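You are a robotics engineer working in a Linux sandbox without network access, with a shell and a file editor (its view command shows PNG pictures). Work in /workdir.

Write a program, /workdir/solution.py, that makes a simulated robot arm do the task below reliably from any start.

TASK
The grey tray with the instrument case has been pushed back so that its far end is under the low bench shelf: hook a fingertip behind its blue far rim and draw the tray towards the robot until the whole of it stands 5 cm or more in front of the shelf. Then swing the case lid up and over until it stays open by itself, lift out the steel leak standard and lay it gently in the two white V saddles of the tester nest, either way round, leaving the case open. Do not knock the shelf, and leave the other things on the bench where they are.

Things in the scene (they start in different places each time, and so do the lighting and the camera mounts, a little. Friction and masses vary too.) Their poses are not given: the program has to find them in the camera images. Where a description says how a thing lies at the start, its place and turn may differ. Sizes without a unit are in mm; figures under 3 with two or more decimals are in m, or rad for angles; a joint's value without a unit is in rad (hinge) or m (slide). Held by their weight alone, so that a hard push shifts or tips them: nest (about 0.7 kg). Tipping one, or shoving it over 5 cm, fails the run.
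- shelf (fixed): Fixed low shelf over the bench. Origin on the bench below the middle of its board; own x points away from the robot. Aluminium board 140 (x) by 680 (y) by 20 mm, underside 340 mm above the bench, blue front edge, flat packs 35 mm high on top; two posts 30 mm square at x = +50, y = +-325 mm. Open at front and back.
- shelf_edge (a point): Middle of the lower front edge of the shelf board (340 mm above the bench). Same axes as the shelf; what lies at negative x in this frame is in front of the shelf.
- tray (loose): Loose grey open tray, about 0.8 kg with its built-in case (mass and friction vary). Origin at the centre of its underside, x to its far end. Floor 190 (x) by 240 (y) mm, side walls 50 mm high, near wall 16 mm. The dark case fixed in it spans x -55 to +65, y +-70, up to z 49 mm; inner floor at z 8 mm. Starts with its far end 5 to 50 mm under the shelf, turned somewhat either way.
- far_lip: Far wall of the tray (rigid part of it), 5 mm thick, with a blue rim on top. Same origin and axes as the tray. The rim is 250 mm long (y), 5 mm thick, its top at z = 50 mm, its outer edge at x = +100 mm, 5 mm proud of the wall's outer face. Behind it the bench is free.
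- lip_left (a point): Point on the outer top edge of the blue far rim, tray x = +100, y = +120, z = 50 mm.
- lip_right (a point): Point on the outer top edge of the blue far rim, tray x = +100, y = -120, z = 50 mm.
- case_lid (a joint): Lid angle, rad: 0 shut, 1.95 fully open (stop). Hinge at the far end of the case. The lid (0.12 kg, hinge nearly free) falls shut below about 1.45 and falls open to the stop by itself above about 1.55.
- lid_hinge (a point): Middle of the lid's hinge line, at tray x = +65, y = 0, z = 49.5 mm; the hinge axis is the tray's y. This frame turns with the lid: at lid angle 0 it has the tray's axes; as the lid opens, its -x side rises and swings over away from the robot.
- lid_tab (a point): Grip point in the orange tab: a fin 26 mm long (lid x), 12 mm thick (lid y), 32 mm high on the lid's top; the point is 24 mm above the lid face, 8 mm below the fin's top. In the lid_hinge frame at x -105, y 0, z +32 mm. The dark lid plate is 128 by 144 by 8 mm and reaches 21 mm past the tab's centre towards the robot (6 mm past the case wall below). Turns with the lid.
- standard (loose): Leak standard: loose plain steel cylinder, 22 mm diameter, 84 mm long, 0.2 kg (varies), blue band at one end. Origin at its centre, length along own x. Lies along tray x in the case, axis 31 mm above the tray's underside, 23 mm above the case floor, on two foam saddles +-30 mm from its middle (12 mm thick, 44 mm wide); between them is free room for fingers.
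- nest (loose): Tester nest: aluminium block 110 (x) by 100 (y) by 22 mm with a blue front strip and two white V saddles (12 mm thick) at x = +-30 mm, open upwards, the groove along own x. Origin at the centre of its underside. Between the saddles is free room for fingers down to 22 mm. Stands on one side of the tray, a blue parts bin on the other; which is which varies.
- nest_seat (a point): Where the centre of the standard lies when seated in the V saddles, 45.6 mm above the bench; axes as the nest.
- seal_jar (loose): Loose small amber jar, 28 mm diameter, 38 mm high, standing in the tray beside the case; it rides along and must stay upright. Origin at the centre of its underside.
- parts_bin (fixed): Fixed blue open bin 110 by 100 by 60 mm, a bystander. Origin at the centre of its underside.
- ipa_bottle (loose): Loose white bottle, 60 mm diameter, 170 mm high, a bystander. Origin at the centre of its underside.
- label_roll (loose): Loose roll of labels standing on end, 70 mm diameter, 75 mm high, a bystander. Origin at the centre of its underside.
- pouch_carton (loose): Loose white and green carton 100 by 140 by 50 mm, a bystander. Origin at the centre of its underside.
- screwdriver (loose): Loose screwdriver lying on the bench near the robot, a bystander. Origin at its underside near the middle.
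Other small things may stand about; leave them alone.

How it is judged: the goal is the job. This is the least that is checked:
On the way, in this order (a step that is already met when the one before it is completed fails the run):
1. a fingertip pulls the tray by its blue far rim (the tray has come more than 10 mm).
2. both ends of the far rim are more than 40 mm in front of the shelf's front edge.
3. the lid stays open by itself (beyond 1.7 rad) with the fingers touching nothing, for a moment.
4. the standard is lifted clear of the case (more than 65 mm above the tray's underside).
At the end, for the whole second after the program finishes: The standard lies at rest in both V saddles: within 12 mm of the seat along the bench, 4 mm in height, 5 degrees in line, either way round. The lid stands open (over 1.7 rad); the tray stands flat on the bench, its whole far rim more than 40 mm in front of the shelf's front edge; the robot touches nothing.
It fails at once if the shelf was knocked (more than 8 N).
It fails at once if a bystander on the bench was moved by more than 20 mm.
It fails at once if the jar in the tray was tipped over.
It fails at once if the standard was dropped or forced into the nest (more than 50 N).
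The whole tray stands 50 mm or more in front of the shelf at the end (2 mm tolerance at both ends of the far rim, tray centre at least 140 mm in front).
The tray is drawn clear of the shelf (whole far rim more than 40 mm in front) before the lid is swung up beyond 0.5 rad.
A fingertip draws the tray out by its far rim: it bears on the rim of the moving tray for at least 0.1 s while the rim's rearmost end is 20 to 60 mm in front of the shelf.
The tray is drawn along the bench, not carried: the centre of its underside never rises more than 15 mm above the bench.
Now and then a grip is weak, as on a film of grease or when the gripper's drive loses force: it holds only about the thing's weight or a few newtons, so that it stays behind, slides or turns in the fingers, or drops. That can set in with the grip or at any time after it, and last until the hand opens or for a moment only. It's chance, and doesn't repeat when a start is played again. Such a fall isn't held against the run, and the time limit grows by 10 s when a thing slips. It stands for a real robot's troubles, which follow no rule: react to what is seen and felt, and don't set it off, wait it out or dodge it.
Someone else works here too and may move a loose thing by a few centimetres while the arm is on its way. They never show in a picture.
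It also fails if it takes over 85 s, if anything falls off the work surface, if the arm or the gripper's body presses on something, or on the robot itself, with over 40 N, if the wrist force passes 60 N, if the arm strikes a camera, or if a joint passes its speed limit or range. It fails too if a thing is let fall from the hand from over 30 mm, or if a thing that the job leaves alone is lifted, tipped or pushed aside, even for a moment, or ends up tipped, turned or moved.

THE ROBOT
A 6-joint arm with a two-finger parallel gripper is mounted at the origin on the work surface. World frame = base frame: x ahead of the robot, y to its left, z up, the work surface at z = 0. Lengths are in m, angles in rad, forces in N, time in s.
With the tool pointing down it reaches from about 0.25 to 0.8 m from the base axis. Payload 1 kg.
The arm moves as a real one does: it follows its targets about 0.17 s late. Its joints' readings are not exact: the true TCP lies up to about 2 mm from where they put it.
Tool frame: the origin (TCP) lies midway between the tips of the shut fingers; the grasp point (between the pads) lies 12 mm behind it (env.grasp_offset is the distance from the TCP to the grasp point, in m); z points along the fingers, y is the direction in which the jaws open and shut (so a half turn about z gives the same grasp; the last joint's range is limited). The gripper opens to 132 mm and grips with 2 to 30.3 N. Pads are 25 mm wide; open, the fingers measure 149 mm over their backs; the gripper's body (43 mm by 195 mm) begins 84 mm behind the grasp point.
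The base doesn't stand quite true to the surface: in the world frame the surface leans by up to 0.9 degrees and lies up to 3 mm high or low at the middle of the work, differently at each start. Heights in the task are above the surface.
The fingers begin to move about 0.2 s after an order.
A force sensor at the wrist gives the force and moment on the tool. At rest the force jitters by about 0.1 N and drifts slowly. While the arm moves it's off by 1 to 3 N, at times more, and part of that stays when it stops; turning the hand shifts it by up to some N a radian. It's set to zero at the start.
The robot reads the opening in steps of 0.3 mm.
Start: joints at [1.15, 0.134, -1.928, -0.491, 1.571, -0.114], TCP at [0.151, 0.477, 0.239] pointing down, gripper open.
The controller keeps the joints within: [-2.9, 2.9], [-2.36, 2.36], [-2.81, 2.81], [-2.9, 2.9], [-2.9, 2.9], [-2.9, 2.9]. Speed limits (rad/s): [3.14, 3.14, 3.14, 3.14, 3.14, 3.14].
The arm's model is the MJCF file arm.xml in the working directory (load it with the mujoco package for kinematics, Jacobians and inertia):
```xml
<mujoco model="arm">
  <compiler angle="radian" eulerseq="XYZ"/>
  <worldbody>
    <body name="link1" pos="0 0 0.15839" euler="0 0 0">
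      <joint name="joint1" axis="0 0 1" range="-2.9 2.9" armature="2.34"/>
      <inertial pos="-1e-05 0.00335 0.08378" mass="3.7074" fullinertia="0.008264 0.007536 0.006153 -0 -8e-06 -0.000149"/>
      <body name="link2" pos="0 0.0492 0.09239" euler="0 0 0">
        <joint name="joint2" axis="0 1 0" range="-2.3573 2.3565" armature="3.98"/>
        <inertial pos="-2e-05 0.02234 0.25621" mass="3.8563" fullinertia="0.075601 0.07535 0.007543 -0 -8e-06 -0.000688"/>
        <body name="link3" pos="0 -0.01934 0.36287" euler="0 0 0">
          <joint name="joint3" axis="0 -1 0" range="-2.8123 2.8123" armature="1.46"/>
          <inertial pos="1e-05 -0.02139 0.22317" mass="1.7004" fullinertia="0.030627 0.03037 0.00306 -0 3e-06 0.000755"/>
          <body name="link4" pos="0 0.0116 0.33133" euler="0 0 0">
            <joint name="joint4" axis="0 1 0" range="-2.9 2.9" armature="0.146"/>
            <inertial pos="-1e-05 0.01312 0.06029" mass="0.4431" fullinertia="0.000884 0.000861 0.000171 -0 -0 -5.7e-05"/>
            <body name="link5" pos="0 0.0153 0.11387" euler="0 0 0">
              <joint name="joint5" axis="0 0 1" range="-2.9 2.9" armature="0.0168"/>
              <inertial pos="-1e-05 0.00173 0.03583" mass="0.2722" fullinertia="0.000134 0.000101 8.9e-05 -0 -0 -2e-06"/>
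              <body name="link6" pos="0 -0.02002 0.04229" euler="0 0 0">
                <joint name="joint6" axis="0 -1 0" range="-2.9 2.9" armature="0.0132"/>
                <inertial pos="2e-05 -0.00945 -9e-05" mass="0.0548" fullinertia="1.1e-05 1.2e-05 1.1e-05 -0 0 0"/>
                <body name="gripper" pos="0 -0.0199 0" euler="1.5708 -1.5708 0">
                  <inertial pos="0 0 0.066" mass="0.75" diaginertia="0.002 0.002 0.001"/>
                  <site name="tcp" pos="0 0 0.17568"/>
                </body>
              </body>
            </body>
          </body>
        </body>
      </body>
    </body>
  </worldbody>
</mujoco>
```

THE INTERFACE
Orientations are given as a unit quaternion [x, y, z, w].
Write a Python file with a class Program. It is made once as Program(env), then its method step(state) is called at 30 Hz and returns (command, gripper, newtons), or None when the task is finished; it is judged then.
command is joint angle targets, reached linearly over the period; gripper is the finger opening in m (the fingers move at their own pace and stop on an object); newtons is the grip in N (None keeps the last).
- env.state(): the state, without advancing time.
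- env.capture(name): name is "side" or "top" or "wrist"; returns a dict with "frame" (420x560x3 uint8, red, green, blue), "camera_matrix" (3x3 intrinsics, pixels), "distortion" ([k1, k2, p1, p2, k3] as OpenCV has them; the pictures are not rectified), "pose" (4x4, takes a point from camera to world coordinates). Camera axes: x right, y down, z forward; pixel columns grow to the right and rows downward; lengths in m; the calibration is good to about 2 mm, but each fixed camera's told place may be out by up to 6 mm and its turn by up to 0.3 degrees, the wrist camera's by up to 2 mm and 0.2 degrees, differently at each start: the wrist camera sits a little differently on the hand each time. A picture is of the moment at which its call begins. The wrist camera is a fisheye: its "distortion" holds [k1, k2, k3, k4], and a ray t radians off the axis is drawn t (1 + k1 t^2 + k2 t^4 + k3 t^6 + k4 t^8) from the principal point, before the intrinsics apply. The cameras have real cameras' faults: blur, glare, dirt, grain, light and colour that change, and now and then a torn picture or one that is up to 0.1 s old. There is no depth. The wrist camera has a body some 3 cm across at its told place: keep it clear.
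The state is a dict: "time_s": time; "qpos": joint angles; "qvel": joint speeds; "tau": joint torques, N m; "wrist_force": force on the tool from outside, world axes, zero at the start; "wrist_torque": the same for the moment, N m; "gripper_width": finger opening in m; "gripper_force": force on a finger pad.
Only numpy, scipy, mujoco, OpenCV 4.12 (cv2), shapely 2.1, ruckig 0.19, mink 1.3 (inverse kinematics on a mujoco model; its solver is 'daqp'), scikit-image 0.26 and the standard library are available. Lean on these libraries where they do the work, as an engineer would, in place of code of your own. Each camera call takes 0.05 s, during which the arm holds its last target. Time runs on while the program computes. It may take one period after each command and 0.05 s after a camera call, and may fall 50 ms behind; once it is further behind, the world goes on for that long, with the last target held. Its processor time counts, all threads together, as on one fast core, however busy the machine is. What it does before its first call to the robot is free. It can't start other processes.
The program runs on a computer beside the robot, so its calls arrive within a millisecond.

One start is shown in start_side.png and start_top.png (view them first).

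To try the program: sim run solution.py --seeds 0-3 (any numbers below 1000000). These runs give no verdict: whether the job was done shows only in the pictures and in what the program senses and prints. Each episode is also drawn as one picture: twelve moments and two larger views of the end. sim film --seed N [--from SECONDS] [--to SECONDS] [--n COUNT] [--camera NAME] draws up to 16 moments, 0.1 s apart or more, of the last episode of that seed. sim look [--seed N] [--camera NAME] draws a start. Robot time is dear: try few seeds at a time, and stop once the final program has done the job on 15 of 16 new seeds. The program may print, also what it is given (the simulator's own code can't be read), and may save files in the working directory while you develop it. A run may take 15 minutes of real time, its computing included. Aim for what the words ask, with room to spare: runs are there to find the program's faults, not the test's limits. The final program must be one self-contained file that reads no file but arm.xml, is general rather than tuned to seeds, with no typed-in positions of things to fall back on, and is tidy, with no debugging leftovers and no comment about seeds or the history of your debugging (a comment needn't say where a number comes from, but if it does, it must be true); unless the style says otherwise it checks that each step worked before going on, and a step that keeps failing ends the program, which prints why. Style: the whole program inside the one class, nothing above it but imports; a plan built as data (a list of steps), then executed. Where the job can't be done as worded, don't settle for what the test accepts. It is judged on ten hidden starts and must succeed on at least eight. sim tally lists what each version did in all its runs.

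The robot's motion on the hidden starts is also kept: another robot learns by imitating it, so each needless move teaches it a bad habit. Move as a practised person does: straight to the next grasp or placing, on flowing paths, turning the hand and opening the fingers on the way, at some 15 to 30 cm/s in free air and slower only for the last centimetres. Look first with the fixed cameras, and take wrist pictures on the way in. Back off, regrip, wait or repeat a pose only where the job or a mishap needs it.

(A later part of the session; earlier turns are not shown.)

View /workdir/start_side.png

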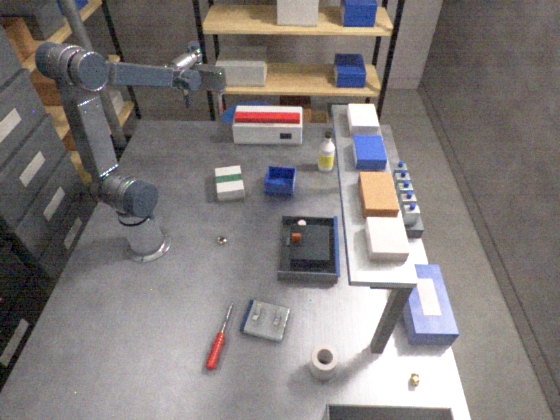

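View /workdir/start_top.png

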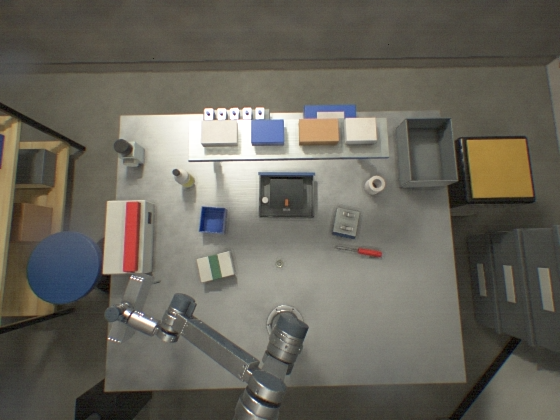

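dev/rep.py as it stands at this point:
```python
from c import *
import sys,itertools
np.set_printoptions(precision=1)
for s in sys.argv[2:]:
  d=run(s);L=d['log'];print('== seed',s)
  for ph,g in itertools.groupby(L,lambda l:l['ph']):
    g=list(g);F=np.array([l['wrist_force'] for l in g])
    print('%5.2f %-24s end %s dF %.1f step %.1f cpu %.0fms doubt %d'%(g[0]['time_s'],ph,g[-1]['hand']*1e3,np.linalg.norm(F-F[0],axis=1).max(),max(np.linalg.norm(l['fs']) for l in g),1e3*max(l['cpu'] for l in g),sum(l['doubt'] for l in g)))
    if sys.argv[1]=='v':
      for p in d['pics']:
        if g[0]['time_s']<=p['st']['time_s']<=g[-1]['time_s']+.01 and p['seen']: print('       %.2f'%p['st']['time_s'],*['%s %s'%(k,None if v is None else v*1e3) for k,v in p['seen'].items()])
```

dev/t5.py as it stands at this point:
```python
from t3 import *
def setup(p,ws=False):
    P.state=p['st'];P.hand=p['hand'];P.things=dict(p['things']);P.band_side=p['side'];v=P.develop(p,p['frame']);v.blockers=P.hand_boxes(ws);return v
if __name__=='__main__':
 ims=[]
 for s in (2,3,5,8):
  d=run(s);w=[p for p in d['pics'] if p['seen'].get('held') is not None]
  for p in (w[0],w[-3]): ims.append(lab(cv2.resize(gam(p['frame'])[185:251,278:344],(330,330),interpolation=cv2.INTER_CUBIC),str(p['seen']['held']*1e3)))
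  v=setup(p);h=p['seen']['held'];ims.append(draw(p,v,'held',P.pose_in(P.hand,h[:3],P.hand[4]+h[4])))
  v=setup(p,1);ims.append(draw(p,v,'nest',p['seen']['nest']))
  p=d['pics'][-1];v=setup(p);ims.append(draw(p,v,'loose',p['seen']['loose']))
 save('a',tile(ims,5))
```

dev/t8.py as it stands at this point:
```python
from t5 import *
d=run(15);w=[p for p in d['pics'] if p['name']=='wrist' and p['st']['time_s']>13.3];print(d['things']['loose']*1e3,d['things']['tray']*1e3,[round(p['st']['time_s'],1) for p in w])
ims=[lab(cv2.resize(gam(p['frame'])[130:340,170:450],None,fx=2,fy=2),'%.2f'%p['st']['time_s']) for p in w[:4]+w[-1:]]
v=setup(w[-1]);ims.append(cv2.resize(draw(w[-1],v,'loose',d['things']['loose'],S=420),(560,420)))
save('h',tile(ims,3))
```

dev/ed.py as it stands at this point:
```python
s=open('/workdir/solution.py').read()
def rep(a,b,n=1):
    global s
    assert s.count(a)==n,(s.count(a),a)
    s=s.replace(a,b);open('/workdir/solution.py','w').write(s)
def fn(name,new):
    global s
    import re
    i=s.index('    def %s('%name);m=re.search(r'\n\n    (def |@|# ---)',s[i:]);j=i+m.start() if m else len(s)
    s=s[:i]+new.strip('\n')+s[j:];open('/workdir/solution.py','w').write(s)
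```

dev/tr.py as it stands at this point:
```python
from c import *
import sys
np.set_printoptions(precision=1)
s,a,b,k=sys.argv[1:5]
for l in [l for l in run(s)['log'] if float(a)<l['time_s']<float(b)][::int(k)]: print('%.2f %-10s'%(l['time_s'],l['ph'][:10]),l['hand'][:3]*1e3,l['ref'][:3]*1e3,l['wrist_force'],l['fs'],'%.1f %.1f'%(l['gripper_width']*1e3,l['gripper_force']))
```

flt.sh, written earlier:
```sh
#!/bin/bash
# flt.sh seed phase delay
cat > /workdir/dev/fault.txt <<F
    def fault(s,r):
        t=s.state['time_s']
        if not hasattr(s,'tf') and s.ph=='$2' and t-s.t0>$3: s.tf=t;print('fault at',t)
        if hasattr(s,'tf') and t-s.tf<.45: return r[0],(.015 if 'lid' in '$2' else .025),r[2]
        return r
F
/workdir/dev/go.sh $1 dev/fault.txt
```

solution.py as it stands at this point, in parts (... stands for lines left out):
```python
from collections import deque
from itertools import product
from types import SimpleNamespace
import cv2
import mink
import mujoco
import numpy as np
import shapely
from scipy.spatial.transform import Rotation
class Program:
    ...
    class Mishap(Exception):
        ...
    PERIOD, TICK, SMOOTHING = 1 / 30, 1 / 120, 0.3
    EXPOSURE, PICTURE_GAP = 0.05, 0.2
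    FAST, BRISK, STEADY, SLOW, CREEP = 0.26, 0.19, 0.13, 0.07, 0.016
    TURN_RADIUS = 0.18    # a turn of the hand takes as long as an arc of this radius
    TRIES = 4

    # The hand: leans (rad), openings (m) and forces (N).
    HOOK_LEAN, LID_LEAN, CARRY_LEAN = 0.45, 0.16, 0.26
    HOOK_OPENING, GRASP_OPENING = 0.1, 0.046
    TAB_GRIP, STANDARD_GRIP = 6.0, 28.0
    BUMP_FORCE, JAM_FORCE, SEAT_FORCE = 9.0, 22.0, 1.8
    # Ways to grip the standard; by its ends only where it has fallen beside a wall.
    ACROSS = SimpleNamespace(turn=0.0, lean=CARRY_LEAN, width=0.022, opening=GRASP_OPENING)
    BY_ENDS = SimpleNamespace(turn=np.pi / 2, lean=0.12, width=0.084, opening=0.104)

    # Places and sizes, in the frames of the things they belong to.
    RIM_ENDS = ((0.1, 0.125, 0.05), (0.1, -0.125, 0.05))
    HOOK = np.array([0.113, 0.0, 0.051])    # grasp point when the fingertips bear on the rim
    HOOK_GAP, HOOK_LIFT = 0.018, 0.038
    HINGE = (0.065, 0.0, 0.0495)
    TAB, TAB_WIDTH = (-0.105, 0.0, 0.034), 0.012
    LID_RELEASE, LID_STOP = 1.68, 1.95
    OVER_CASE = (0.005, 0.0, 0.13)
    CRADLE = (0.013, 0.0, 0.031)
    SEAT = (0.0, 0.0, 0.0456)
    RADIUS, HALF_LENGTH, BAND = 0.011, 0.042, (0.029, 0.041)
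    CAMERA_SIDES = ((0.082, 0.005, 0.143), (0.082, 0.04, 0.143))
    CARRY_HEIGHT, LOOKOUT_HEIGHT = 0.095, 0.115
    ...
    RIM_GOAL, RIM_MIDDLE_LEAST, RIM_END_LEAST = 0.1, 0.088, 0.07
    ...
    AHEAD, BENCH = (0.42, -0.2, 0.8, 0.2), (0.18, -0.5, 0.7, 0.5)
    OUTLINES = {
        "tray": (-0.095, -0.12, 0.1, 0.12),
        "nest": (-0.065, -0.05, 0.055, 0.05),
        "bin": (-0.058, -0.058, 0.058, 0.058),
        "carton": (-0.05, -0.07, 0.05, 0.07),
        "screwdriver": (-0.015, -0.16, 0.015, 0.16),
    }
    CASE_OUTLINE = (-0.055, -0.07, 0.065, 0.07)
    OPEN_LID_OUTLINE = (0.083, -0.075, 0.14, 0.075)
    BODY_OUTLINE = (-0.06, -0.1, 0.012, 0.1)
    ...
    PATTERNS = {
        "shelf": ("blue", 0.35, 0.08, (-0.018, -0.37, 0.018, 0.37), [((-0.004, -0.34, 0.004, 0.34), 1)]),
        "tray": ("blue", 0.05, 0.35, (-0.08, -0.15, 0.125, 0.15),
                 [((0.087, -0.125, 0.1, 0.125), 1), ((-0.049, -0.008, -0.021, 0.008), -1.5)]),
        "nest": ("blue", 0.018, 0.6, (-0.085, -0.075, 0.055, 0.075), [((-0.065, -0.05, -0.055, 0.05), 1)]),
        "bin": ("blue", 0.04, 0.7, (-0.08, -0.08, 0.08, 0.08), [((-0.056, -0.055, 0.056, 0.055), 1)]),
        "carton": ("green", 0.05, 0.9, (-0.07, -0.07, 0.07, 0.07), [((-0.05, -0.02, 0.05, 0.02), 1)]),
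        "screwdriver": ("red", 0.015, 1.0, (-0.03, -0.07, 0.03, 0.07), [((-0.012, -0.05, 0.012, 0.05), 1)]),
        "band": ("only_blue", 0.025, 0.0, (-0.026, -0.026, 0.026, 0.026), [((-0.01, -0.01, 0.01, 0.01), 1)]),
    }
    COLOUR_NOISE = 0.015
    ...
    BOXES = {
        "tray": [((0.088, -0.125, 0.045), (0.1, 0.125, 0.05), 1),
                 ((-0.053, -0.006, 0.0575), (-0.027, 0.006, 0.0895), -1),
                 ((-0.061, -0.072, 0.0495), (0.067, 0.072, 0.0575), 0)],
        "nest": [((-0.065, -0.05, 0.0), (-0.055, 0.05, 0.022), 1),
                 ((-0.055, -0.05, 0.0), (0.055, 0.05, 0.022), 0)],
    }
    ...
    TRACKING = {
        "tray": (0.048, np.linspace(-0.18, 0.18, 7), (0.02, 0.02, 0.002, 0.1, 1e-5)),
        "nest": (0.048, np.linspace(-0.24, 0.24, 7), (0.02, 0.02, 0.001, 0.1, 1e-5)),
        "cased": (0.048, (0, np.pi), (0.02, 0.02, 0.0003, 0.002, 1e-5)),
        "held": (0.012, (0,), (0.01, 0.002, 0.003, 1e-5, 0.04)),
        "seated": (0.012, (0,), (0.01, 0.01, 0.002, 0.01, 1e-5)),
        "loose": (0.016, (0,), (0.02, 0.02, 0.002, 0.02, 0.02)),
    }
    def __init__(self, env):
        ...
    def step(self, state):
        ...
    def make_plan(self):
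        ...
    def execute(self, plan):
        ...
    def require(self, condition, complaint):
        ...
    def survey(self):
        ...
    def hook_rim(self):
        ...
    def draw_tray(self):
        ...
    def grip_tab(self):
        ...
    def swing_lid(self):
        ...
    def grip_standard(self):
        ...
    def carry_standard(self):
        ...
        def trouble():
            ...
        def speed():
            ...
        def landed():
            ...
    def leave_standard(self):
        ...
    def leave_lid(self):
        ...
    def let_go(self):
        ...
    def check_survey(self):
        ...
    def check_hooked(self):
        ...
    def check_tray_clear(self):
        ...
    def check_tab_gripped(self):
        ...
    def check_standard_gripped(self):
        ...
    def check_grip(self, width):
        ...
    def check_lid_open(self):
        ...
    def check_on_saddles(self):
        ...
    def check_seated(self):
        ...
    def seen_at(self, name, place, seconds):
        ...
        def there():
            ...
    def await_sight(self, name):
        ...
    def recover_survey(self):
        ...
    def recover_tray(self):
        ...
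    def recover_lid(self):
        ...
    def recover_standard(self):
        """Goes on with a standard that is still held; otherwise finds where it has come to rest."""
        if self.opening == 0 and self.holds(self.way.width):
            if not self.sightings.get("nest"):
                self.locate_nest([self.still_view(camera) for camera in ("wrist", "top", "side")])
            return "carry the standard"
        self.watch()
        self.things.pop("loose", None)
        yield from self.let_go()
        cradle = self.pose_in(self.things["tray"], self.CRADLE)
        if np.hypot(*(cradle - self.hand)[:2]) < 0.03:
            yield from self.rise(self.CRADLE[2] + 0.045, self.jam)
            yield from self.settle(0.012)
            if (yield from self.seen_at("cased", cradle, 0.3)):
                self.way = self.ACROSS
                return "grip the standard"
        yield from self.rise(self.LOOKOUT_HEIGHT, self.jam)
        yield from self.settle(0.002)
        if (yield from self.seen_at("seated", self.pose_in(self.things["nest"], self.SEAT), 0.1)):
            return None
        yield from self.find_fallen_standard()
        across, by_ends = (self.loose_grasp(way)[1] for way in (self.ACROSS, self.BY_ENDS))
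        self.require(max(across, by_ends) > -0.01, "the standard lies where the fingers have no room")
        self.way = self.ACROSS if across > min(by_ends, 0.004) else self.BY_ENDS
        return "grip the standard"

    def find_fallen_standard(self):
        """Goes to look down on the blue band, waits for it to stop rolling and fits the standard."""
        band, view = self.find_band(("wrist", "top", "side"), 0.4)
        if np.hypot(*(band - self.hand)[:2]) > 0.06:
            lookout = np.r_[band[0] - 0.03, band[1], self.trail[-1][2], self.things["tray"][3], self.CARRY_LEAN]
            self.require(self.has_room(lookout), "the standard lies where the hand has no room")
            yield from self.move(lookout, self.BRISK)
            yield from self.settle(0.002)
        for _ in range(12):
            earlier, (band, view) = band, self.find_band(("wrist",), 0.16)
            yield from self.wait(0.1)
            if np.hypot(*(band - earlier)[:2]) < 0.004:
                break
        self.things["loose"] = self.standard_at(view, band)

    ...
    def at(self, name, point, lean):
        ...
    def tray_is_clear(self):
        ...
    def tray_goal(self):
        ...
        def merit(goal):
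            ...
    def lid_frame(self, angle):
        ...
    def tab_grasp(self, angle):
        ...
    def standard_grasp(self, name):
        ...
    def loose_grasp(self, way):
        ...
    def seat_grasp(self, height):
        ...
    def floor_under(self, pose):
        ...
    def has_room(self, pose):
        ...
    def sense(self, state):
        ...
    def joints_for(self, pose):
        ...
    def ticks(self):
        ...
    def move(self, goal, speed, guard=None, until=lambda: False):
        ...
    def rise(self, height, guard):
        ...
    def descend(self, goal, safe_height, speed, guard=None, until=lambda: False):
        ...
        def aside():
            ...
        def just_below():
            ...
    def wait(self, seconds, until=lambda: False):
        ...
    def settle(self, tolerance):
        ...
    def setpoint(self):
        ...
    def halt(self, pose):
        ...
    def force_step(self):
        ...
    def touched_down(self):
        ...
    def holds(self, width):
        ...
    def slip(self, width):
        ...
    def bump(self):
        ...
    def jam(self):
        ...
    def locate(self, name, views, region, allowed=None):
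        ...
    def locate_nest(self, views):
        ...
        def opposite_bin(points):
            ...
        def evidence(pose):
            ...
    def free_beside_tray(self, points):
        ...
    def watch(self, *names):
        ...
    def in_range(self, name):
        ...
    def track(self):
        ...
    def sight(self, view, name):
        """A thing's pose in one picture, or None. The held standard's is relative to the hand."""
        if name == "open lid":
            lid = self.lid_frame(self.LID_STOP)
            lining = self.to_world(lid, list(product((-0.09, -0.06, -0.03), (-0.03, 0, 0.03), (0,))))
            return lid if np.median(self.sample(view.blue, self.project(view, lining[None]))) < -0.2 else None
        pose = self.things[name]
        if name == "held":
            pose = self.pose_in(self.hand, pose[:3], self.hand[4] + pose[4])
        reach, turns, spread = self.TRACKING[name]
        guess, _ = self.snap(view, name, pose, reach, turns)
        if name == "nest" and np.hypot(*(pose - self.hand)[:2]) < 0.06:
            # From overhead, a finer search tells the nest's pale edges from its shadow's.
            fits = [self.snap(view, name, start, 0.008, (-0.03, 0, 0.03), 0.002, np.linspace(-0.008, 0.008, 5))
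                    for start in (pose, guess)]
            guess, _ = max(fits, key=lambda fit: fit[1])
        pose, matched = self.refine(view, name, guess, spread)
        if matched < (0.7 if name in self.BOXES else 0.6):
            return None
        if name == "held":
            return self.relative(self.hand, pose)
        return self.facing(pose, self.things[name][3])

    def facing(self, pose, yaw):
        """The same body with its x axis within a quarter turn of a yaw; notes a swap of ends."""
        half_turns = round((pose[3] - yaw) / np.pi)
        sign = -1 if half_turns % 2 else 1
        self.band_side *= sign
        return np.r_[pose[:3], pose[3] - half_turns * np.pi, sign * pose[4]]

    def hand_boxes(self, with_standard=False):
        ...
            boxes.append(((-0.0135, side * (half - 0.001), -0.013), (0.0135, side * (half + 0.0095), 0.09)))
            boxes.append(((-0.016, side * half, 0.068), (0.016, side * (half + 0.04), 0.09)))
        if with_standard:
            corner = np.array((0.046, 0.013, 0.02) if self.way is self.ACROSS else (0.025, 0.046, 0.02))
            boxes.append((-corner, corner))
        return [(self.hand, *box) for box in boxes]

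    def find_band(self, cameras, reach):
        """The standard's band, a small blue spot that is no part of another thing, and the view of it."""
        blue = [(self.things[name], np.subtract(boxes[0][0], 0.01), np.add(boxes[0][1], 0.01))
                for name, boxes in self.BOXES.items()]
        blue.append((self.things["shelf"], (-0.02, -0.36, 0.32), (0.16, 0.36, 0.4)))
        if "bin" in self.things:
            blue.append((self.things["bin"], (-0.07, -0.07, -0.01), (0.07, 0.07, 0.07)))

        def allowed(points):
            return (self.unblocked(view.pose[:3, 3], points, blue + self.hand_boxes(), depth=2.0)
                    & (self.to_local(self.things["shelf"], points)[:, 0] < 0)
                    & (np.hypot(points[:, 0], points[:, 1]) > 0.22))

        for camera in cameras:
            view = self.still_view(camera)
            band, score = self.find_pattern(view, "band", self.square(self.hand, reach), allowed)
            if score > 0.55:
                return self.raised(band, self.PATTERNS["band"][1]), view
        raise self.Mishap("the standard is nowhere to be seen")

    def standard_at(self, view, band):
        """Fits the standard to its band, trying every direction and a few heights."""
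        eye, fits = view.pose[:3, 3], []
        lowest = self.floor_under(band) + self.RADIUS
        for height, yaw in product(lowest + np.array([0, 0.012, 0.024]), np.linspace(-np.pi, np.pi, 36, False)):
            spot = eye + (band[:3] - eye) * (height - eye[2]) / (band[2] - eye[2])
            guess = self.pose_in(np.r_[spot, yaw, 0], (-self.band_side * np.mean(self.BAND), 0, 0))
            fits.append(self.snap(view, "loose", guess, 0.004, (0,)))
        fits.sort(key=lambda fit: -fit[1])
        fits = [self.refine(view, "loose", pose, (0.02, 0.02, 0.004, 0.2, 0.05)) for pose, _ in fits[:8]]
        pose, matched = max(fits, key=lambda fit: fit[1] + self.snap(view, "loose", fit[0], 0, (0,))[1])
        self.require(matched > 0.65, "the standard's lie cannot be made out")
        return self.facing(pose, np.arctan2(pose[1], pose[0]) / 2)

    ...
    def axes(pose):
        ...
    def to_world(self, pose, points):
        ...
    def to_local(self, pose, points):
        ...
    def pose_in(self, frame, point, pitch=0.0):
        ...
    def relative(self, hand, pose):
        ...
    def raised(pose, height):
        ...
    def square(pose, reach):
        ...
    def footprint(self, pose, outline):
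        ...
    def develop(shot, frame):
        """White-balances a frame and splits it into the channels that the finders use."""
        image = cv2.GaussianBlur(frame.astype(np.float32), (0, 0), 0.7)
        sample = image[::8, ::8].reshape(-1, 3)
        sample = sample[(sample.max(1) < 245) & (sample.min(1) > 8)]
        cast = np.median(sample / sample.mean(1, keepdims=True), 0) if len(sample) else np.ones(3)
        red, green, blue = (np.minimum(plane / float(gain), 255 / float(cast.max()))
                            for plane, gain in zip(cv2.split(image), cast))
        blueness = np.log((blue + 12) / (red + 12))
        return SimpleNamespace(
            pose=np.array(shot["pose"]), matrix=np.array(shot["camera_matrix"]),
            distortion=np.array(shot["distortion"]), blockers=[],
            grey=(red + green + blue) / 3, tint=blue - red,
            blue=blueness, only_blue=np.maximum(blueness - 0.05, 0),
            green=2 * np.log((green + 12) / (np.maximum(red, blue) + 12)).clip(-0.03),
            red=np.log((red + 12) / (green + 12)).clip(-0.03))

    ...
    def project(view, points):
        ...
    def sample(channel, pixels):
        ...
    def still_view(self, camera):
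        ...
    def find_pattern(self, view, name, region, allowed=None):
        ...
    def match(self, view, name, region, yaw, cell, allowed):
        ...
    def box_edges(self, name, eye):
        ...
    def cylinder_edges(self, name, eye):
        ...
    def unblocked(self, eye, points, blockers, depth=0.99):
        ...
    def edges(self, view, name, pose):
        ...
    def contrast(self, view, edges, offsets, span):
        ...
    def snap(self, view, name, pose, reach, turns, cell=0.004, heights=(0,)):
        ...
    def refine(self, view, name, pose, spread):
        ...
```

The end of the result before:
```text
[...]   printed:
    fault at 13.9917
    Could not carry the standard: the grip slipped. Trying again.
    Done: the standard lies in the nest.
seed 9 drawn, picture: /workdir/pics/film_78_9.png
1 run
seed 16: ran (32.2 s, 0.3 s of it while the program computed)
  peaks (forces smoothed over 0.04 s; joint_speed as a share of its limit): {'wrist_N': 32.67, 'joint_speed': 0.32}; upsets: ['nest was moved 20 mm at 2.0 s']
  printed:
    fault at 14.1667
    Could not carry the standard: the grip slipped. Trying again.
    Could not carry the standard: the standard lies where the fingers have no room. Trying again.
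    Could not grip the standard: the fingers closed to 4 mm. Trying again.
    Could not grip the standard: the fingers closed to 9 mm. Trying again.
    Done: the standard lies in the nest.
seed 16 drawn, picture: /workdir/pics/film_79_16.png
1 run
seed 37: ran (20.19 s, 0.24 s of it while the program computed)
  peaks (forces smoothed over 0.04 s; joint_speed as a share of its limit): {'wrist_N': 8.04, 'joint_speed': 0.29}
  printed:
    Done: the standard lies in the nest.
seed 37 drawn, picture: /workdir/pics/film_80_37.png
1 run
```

```bash
cd /workdir/dev; for s in 15 16; do python rep.py v $s | sed -n '/recover_st/,$p' | grep -v held | cut -c1-120; done; cat > t8.py <<'E'
from t5 import *
ims=[]
for s,ts in ((15,(14.9,15.6,16.3,18)),(16,(16.3,17.5,19,19.8,22,23.2,25.5,26.8))):
  d=run(s);w=[p for p in d['pics'] if p['name']=='wrist']
  for t in ts:
    p=min(w,key=lambda p:abs(p['st']['time_s']-t));im=gam(p['frame']);v=setup(p)
    if 'loose' in p['things']:
        for u in P.edges(v,'loose',p['things']['loose']).pixels: im[int(u[1]+.5),int(u[0]+.5)]=(255,0,0)
    ims.append(lab(cv2.resize(im[130:340,190:430],None,fx=1.75,fy=1.75),'%d %.2f'%(s,p['st']['time_s'])))
save('h',tile(ims,4))
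E
python t8.py
```

View /workdir/pics/h.png

```text
14.33 recover_standard         end [473.  -15.5 110.8  42.6 259. ] dF 2.7 step 1.4 cpu 38ms doubt 0
       15.23 seated None
       15.53 seated None
16.02 grip_standard            end [ 471.2   39.4   44.7 -164.7  259.6] dF 1.6 step 1.6 cpu 76ms doubt 0
       16.08 loose [ 470.5   37.8   33.5 -142.8  -41.7]
       16.33 loose [ 470.6   37.7   33.9 -143.7  -43.7]
       16.58 loose [ 471.1   38.1   33.5 -146.5  -44.1]
       16.83 loose [ 471.4   39.6   33.2 -167.3  -41.9]
       17.08 loose [ 471.6   40.8   33.  -189.7  -37.5]
       17.33 loose [ 471.8   41.    32.1 -203.3  -33.1]
       17.58 loose [ 471.9   41.    32.1 -207.1  -30.2]
17.67 check_standard_gripped   end [ 471.6   41.2   33.3 -189.3  260.1] dF 7.3 step 4.1 cpu 1ms doubt 0
18.17 carry_standard           end [ 485.4 -295.4   45.4  313.5  260.6] dF 5.1 step 4.5 cpu 37ms doubt 0
22.13 leave_standard           end [ 486.9 -296.7   95.6  315.1  264.2] dF 1.9 step 2.2 cpu 8ms doubt 0
23.12 check_seated             end [ 486.6 -296.4  100.1  314.9  263.7] dF 0.9 step 1.0 cpu 8ms doubt 0
       23.18 seated [ 486.7 -294.4   36.9  321.3   -0. ]
14.92 recover_standard         end [298.6 357.1 116.2  -1.9 260. ] dF 3.8 step 2.2 cpu 72ms doubt 0
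       15.93 seated None
       17.32 seated None
20.48 grip_standard            end [ 454.   327.7   54.8 1432.9  260. ] dF 5.3 step 2.7 cpu 76ms doubt 0
       20.55 loose [ 445.4  327.2   44.9 1441.5  -19.6]
       20.80 loose [ 445.6  327.7   44.7 1440.4  -22.3]
       21.05 loose None
       21.30 loose [ 448.7  327.8   44.5 1439.7  -25.5]
       21.55 loose None
       21.80 loose None
       22.05 loose [ 451.9  327.7   44.9 1432.8  -25.2]
       22.30 loose [ 454.   333.1   44.1 1430.7  -23.1]
       22.55 loose [ 461.2  325.4   45.3 1448.3  -31.1]
       22.80 loose None
       23.05 loose None
       23.30 loose None
       23.55 loose None
23.67 check_standard_gripped   end [ 454.1  327.7   45.3 1433.   260.4] dF 1.6 step 1.1 cpu 1ms doubt 0
24.10 recover_standard         end [ 453.9  327.7  115.9 1432.7  259.9] dF 1.5 step 1.3 cpu 38ms doubt 0
       25.37 seated None
25.85 grip_standard            end [ 509.7  351.    56.7 -152.9  264.1] dF 22.6 step 10.7 cpu 76ms doubt 0
       25.92 loose [ 498.5  350.9   44.1 -152.     5.8]
       26.17 loose [ 499.   351.    43.  -155.5    0.2]
       26.42 loose [ 500.4  350.9   42.9 -157.1    1.8]
       26.67 loose [ 501.8  351.2   42.4 -159.2    2.5]
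       26.92 loose [ 503.3  351.    42.1 -158.1    2.9]
       27.17 loose [ 504.3  350.9   42.5 -158.6    4.4]
       27.42 loose [ 505.5  350.8   42.1 -152.3    2.4]
       27.67 loose [ 506.9  350.5   41.9 -152.     3.5]
       27.92 loose [ 507.9  350.2   41.4 -147.1    4.7]
       28.17 loose [ 509.6  349.9   41.7 -152.5    5.8]
       28.42 loose None
       28.67 loose [ 510.7  349.9   40.4 -159.1   12.1]
       28.92 loose None
       29.17 loose None
29.25 check_standard_gripped   end [ 516.3  353.2   56.9 -157.4  286. ] dF 22.3 step 33.9 cpu 1ms doubt 0
29.72 recover_standard         end [ 513.1  352.5  115.1 -155.6  277.5] dF 10.2 step 3.9 cpu 9ms doubt 0
       30.85 seated [ 500.3  298.9   45.6 -151.6    0. ]
```

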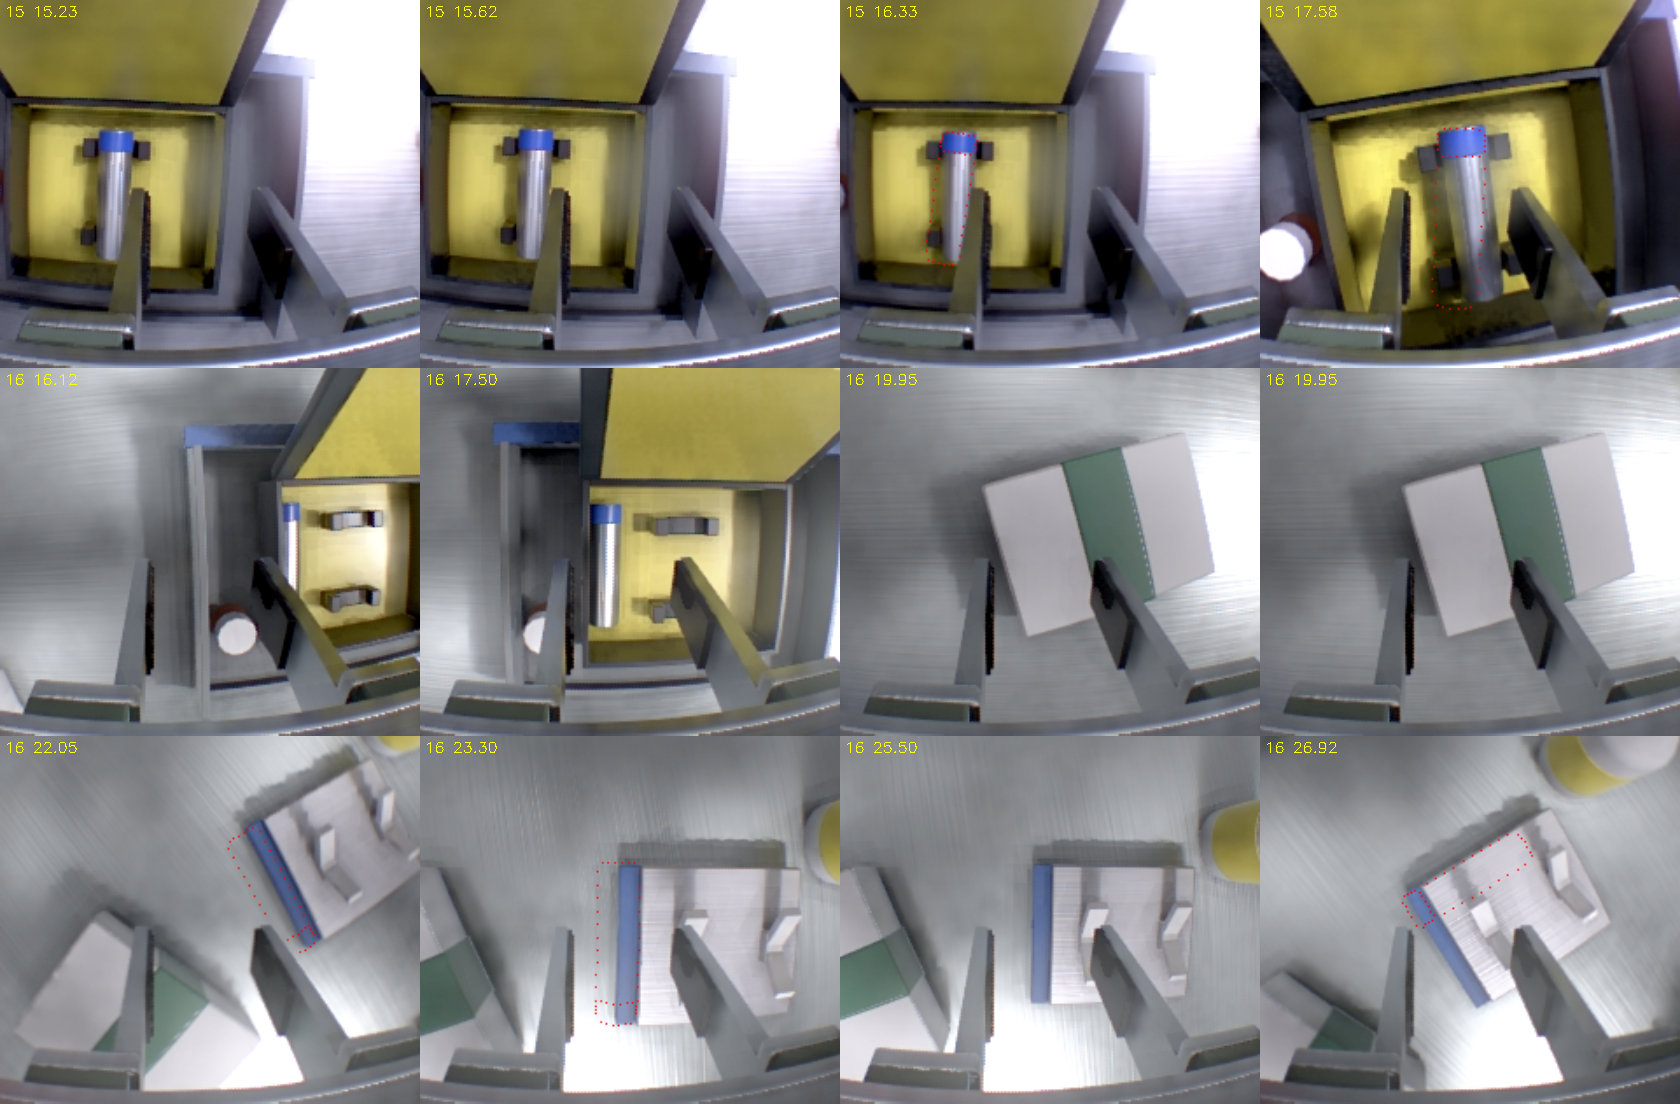

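```bash
cd /workdir/dev; python - <<'E'
from ed import *
rep("TAB_GRIP, STANDARD_GRIP = 6.0,","TAB_GRIP, STANDARD_GRIP = 4.5,")
rep("np.maximum(blueness - 0.05, 0)","np.maximum(blueness - 0.05, 0) / 4")
rep('''        if matched < (0.7 if name in self.BOXES else 0.6):
            return None
''','''        if name in self.BOXES:
            return pose if matched > 0.7 else None
        if matched < 0.6 or not self.shows_band(view, pose):
            return None
''')
rep("    def facing(self",'''    def shows_band(self, view, pose):
        """Whether the band's place is bluer than the steel and than the ground on its two sides."""
        x = self.band_side * np.mean(self.BAND)
        spots = [(x, 0, self.RADIUS), (x / 2, 0, self.RADIUS), (x, 0.02, 0), (x, -0.02, 0)]
        points = self.to_world(pose, np.add(np.array(spots)[:, None], [(0, y, 0) for y in (-0.003, 0, 0.003)]))
        band, steel, *sides = self.sample(view.tint, self.project(view, points)).mean(1)
        return band > steel + 8 and band - steel > 2 * (np.mean(sides) - steel) + 4

    def facing(self''')
rep('''        pose, matched = max(fits, key=lambda fit: fit[1] + self.snap(view, "loose", fit[0], 0, (0,))[1])
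        self.require(matched > 0.65, "the standard's lie cannot be made out")
''','''        fits = [(pose, matched) for pose, matched in fits if matched > 0.65 and self.shows_band(view, pose)]
        self.require(fits, "the standard's lie cannot be made out")
        pose, _ = max(fits, key=lambda fit: fit[1] + self.snap(view, "loose", fit[0], 0, (0,))[1])
''')
fn("find_band",'''
    def find_band(self, cameras, reach):
        """The standard's band, a small blue spot that is no part of another thing, and the view of it."""
        others = {"tray": ((0.073, -0.14, 0.035), (0.115, 0.14, 0.06)),
                  "nest": ((-0.075, -0.06, -0.01), (-0.048, 0.06, 0.03)),
                  "shelf": ((-0.02, -0.36, 0.32), (0.16, 0.36, 0.4)),
                  "bin": ((-0.07, -0.07, -0.01), (0.07, 0.07, 0.07)),
                  "carton": ((-0.05, -0.07, 0.0), (0.05, 0.07, 0.055))}
        boxes = [(self.things[name], *box) for name, box in others.items() if name in self.things]

        def likelihood(points):
            possible = (self.unblocked(view.pose[:3, 3], points, boxes + self.hand_boxes(), depth=2.0)
                        & (self.to_local(self.things["shelf"], points)[:, 0] < 0)
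                        & (np.hypot(points[:, 0], points[:, 1]) > 0.22))
            return possible * (1 - 0.5 * np.linalg.norm(points[:, :2] - self.hand[:2], axis=1))

        for camera in cameras:
            view = self.still_view(camera)
            band, score = self.find_pattern(view, "band", self.square(self.hand, reach), likelihood)
            if score > 0.45:
                return self.raised(band, self.PATTERNS["band"][1]), view
        raise self.Mishap("the standard is nowhere to be seen")
''')
rep('''        if np.hypot(*(cradle - self.hand)[:2]) < 0.03:
            yield from self.rise(self.CRADLE[2] + 0.045, self.jam)
            yield from self.settle(0.012)
            if (yield from self.seen_at("cased", cradle, 0.3)):
''','''        if np.hypot(*(cradle - self.hand)[:2]) < 0.1:
            yield from self.rise(self.CRADLE[2] + 0.045, self.jam)
            yield from self.settle(0.012)
            if (yield from self.seen_at("cased", cradle, 0.3)):
''')
rep('''        self.require(max(across, by_ends) > -0.01, "the standard lies where the fingers have no room")
''','''        if max(across, by_ends) < -0.004:
            yield from self.roll_off_wall()
            raise self.Mishap("the standard lay too near a wall for the fingers")
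''')
rep("    def find_fallen_standard(self):",'''    def roll_off_wall(self):
        """Rolls the standard from the case's side towards its middle, under the shut fingertips."""
        tray = self.things["tray"]
        x, y, _ = self.to_local(tray, self.things["loose"][:3])
        self.require(shapely.contains_xy(shapely.box(*self.CASE_OUTLINE), x, y) and abs(y) > 0.04,
                     "the standard lies where the fingers have no room")
        crown = self.pose_in(tray, (x, y, 0.045), self.CARRY_LEAN)
        self.opening = 0.0
        yield from self.move(self.raised(crown, 0.03), self.STEADY)
        yield from self.move(self.raised(crown, 0.01), self.SLOW)
        yield from self.move(self.raised(crown, -0.014), self.CREEP, self.jam, self.touched_down)
        self.halt(self.hand)
        yield from self.move(self.pose_in(self.hand, (0, -np.copysign(0.02, y), -0.001), self.CARRY_LEAN),
                             self.SLOW, self.jam)

    def find_fallen_standard(self):''')
E
cat > t10.py <<'E'
from t5 import *
import glob,re
for f in sorted(glob.glob('/workdir/data/s[0-9]*.pkl')):
    s=re.findall(r'\d+',f)[0];o={}
    for p in run(s)['pics']:
        for n in('cased','held','seated','loose'):
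            r=p['seen'].get(n)
            if r is None:continue
            v=setup(p)
            if n=='held':r=P.pose_in(P.hand,r[:3],P.hand[4]+r[4])
            x=P.band_side*.035;a,b=P.sample(v.tint,P.project(v,P.to_world(r,[[(x,0,.011),(x/2,0,.011)]])))[0]
            o.setdefault(n,[]).append((P.shows_band(v,r),a-b))
    print(s,{k:'%d/%d min %.0f'%(sum(x[0] for x in v),len(v),min(x[1] for x in v)) for k,v in o.items()})
E
python t10.py; ./flt.sh 16 carry_standard 0.5
```

```text
10 {'cased': '5/5 min 61', 'held': '3/3 min 69', 'loose': '14/14 min 64', 'seated': '1/1 min 104'}
11 {'cased': '5/5 min 74', 'held': '10/10 min 58', 'loose': '12/12 min 34', 'seated': '1/1 min 63'}
12 {'cased': '5/5 min 63', 'held': '16/16 min 49', 'seated': '1/1 min 55'}
13 {'cased': '5/5 min 90', 'held': '12/12 min 85', 'seated': '1/1 min 88'}
14 {'cased': '5/5 min 70', 'held': '14/14 min 79', 'seated': '1/1 min 66'}
15 {'cased': '5/5 min 89', 'held': '16/16 min 44', 'loose': '7/7 min 110', 'seated': '1/1 min 48'}
16 {'cased': '5/5 min 75', 'held': '2/2 min 83', 'loose': '0/17 min -4', 'seated': '0/1 min 1'}
2 {'cased': '5/5 min 67', 'held': '13/13 min 82', 'loose': '1/1 min 59'}
23 {'cased': '5/5 min 108', 'held': '11/11 min 124', 'seated': '1/1 min 126'}
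25 {'cased': '5/5 min 49', 'held': '13/13 min 60', 'seated': '1/1 min 50'}
3 {'cased': '5/5 min 49', 'held': '13/13 min 66', 'loose': '1/1 min 63'}
32 {'cased': '5/5 min 47', 'held': '15/15 min 71', 'seated': '1/1 min 70'}
34 {'cased': '5/5 min 87', 'held': '15/15 min 92', 'seated': '1/1 min 105'}
37 {'cased': '5/5 min 118', 'held': '16/16 min 126', 'seated': '1/1 min 104'}
39 {'cased': '5/5 min 94', 'held': '12/12 min 85', 'seated': '1/1 min 84'}
4 {'cased': '5/5 min 93', 'held': '14/14 min 75', 'loose': '1/1 min 79'}
41 {'cased': '5/5 min 43', 'held': '13/13 min 51', 'seated': '1/1 min 40'}
43 {'cased': '5/5 min 60', 'held': '11/11 min 65', 'seated': '1/1 min 73'}
5 {'cased': '5/5 min 55', 'held': '16/16 min 38', 'loose': '1/1 min 49'}
6 {'cased': '5/5 min 72', 'held': '14/14 min 56', 'loose': '1/1 min 75'}
7 {'cased': '3/3 min 53', 'held': '17/17 min 60', 'loose': '6/6 min 49'}
8 {'cased': '5/5 min 47', 'held': '12/12 min 43', 'loose': '7/7 min 41'}
9 {'cased': '5/5 min 48', 'held': '14/14 min 60', 'loose': '6/6 min 57', 'seated': '1/1 min 57'}
seed 16: ran (28.35 s, 0.28 s of it while the program computed)
  peaks (forces smoothed over 0.04 s; joint_speed as a share of its limit): {'wrist_N': 11.06, 'joint_speed': 0.26}; upsets: ['nest was moved 20 mm at 2.0 s']
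  printed:
    fault at 14.1167
    Could not carry the standard: the grip slipped. Trying again.
    Could not carry the standard: the standard lay too near a wall for the fingers. Trying again.
    Could not carry the standard: the standard lay too near a wall for the fingers. Trying again.
    Giving up: cannot carry the standard: the standard lay too near a wall for the fingers.
seed 16 drawn, picture: /workdir/pics/film_81_16.png
1 run
```

```bash
cd /workdir/dev; python tr.py 16 17.2 21.5 3; cat > t8.py <<'E'
from t5 import *
ims=[]
d=run(16);w=[p for p in d['pics'] if p['name']=='wrist' and p['ph']=='recover_standard'];print(d['things']['tray']*1e3)
for p in [w[int(k)] for k in np.linspace(0,len(w)-1,8)]:
    im=gam(p['frame']);v=setup(p)
    if 'loose' in d['things']:
        for u in P.edges(v,'loose',d['things']['loose']).pixels: im[int(u[1]+.5),int(u[0]+.5)]=(255,0,0)
    ims.append(lab(cv2.resize(im[130:340,190:430],None,fx=1.75,fy=1.75),'%.2f'%(p['st']['time_s'])))
print(d['things']['loose']*1e3)
save('h',tile(ims,4))
E
python t8.py
```

View /workdir/pics/h.png

```text
17.28 recover_st [469.6  19.3 116.1] [469.5  19.  116. ] [-3.1  2.4 -0.9] [-0.1 -0.2 -0.1] 46.1 0.0
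17.38 recover_st [469.6  19.1 116.1] [468.6  21.  107.6] [-3.4  2.5 -0.8] [-0.4  0.2 -0.1] 46.1 0.0
17.48 recover_st [469.6  19.1 116.1] [467.1  23.8  95.1] [-3.3  2.7 -0.7] [-0.2  0.3 -0.1] 46.1 0.0
17.58 recover_st [470.2  19.  116.9] [465.6  26.7  82.5] [-3.   2.7 -0.4] [0.  0.4 0. ] 43.1 0.0
17.68 recover_st [470.5  19.  113.2] [464.9  28.2  73.1] [-2.4  2.6 -0.2] [0.8 0.4 0.6] 23.7 0.0
17.78 recover_st [469.1  20.6 102.2] [464.9  28.2  66.1] [-2.6  3.  -0.4] [ 0.8  0.4 -0. ] 4.0 0.0
17.88 recover_st [467.3  23.   89.8] [464.9  28.2  59.1] [-2.8  2.4 -0.8] [ 0.3 -0.  -0.1] 0.7 0.0
17.98 recover_st [466.1  24.9  79. ] [464.9  28.2  55.2] [-3.7  2.  -0.8] [-0.1 -0.5 -0. ] 0.3 0.0
18.08 recover_st [465.3  25.7  70.6] [464.9  28.2  53.6] [-4.3  2.  -0.9] [-1.2 -0.2 -0.3] 0.3 0.0
18.18 recover_st [464.2  26.1  63. ] [464.9  28.2  52. ] [-2.4  1.4 -0.8] [ 0.4 -1.1 -0.1] 0.3 0.0
18.28 recover_st [463.   26.8  57. ] [464.9  28.2  50.4] [-2.8  0.9 -0.2] [ 0.7 -1.1 -0.3] 0.3 0.6
18.38 recover_st [463.8  26.8  54.6] [463.5  22.1  55. ] [-3.7 -0.3  2.2] [-1.1 -2.7  2.7] 0.3 1.4
18.48 recover_st [464.1  26.9  53.9] [463.5  15.1  54.6] [-3.3 -0.   1.3] [-0.4 -2.3  2. ] 0.3 1.3
18.58 recover_st [464.1  26.9  53.9] [463.6   8.1  54.3] [-2.4  0.1  0.3] [ 0.3 -2.   1.3] 0.3 1.2
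18.68 recover_st [464.2  25.5  54.1] [463.6   6.8  54.2] [-3.1  3.4 -0.7] [ 0.3  1.6 -0.1] 0.3 0.0
18.78 recover_st [464.5  19.5  54.2] [463.6   6.8  54.2] [-3.2  1.6 -1.1] [-0.2  1.3 -1.1] 0.3 0.0
18.88 recover_st [463.9  12.7  53.8] [463.6   6.8  62.9] [-3.5  1.6 -0.6] [0. 0. 0.] 8.7 0.0
18.98 recover_st [463.7   8.4  53.9] [463.6   6.8  75.9] [-3.3  2.3 -1.1] [0. 0. 0.] 30.7 0.0
19.08 recover_st [463.7   6.7  55.2] [463.6   6.8  77. ] [-3.2 -0.5 -3.9] [0. 0. 0.] 44.1 1.2
19.18 recover_st [463.1   6.5  60.2] [463.6   6.8  77. ] [-2.8 -0.5 -3.7] [0. 0. 0.] 45.8 0.9
19.28 recover_st [464.1   6.8  70.1] [463.6   6.8  77. ] [-3.4  2.2 -0.3] [0.6 0.3 0.4] 46.1 0.0
19.43 recover_st [464.6   6.7  77.5] [463.6   6.8  77. ] [-2.7  2.7 -0.5] [0.8 1.2 1.4] 46.1 0.0
19.53 recover_st [463.9   6.8  77.2] [463.6   6.8  77. ] [-2.5  2.3 -0.9] [0.4 0.9 0.7] 46.1 0.0
19.68 recover_st [463.6   6.9  76.8] [463.6   6.8  93.3] [-3.   2.2 -0.8] [0.2 0.6 0.3] 46.1 0.0
19.78 recover_st [463.4   6.9  76.9] [463.6   6.8 106.3] [-2.7  2.5 -1.3] [ 0.3  0.5 -0.1] 46.1 0.0
19.88 recover_st [463.    6.9  79.8] [463.6   6.8 116. ] [-3.2  2.1 -0.9] [-0.   0.  -0.4] 46.1 0.0
19.98 recover_st [463.    6.9  88.7] [463.6   6.8 116. ] [-2.9  2.4 -1.4] [-0.1 -0.4 -0.5] 46.1 0.0
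20.08 recover_st [463.3   6.9 100.9] [463.6   6.8 116. ] [-3.1  2.6 -1.4] [-0.  -0.  -0.7] 46.1 0.0
20.18 recover_st [463.2   6.9 110.9] [463.6   6.8 116. ] [-2.9  3.1 -1. ] [-0.2  0.3 -0.1] 46.1 0.0
20.28 recover_st [462.8   6.9 114.8] [463.6   6.8 116. ] [-2.9  2.4 -0.7] [-0.1  0.1  0.4] 46.1 0.0
20.73 recover_st [463.1   6.8 115.5] [463.6   6.8 116. ] [-3.1  2.4 -0.7] [-0.2 -0.   0.5] 46.1 0.0
20.83 recover_st [463.3   6.8 115.8] [463.7  10.2 108.1] [-3.2  2.4 -0.7] [-0.1 -0.   0.6] 46.1 0.0
20.93 recover_st [463.4   6.8 115.9] [463.9  15.4  96.1] [-3.1  2.4 -1. ] [-0.2 -0.   0.1] 46.1 0.0
21.03 recover_st [463.7   6.7 116. ] [464.   20.5  84.2] [-3.2  2.4 -0.8] [-0.2 -0.2  0.3] 43.1 0.0
21.13 recover_st [465.1   7.6 113. ] [464.2  24.   74.3] [-2.9  2.2  0.2] [ 0.2 -0.2  0.9] 23.7 0.0
21.23 recover_st [465.1  11.8 102.5] [464.2  24.   67.3] [-3.2  2.9 -1. ] [-0.4  0.8  0.2] 4.0 0.0
21.33 recover_st [464.5  16.6  90.4] [464.2  24.   60.3] [-3.   1.6 -1.3] [-0.3 -0.8 -0.7] 0.7 0.0
21.43 recover_st [464.3  20.4  79.6] [464.2  24.   55.5] [-3.7  2.3 -2.1] [-0.5 -0.4 -1.1] 0.3 0.0
[446.4 -28.1   1.   -1.7   0. ]
[465.2  26.3  44.2 -33.5 -35.7]
```

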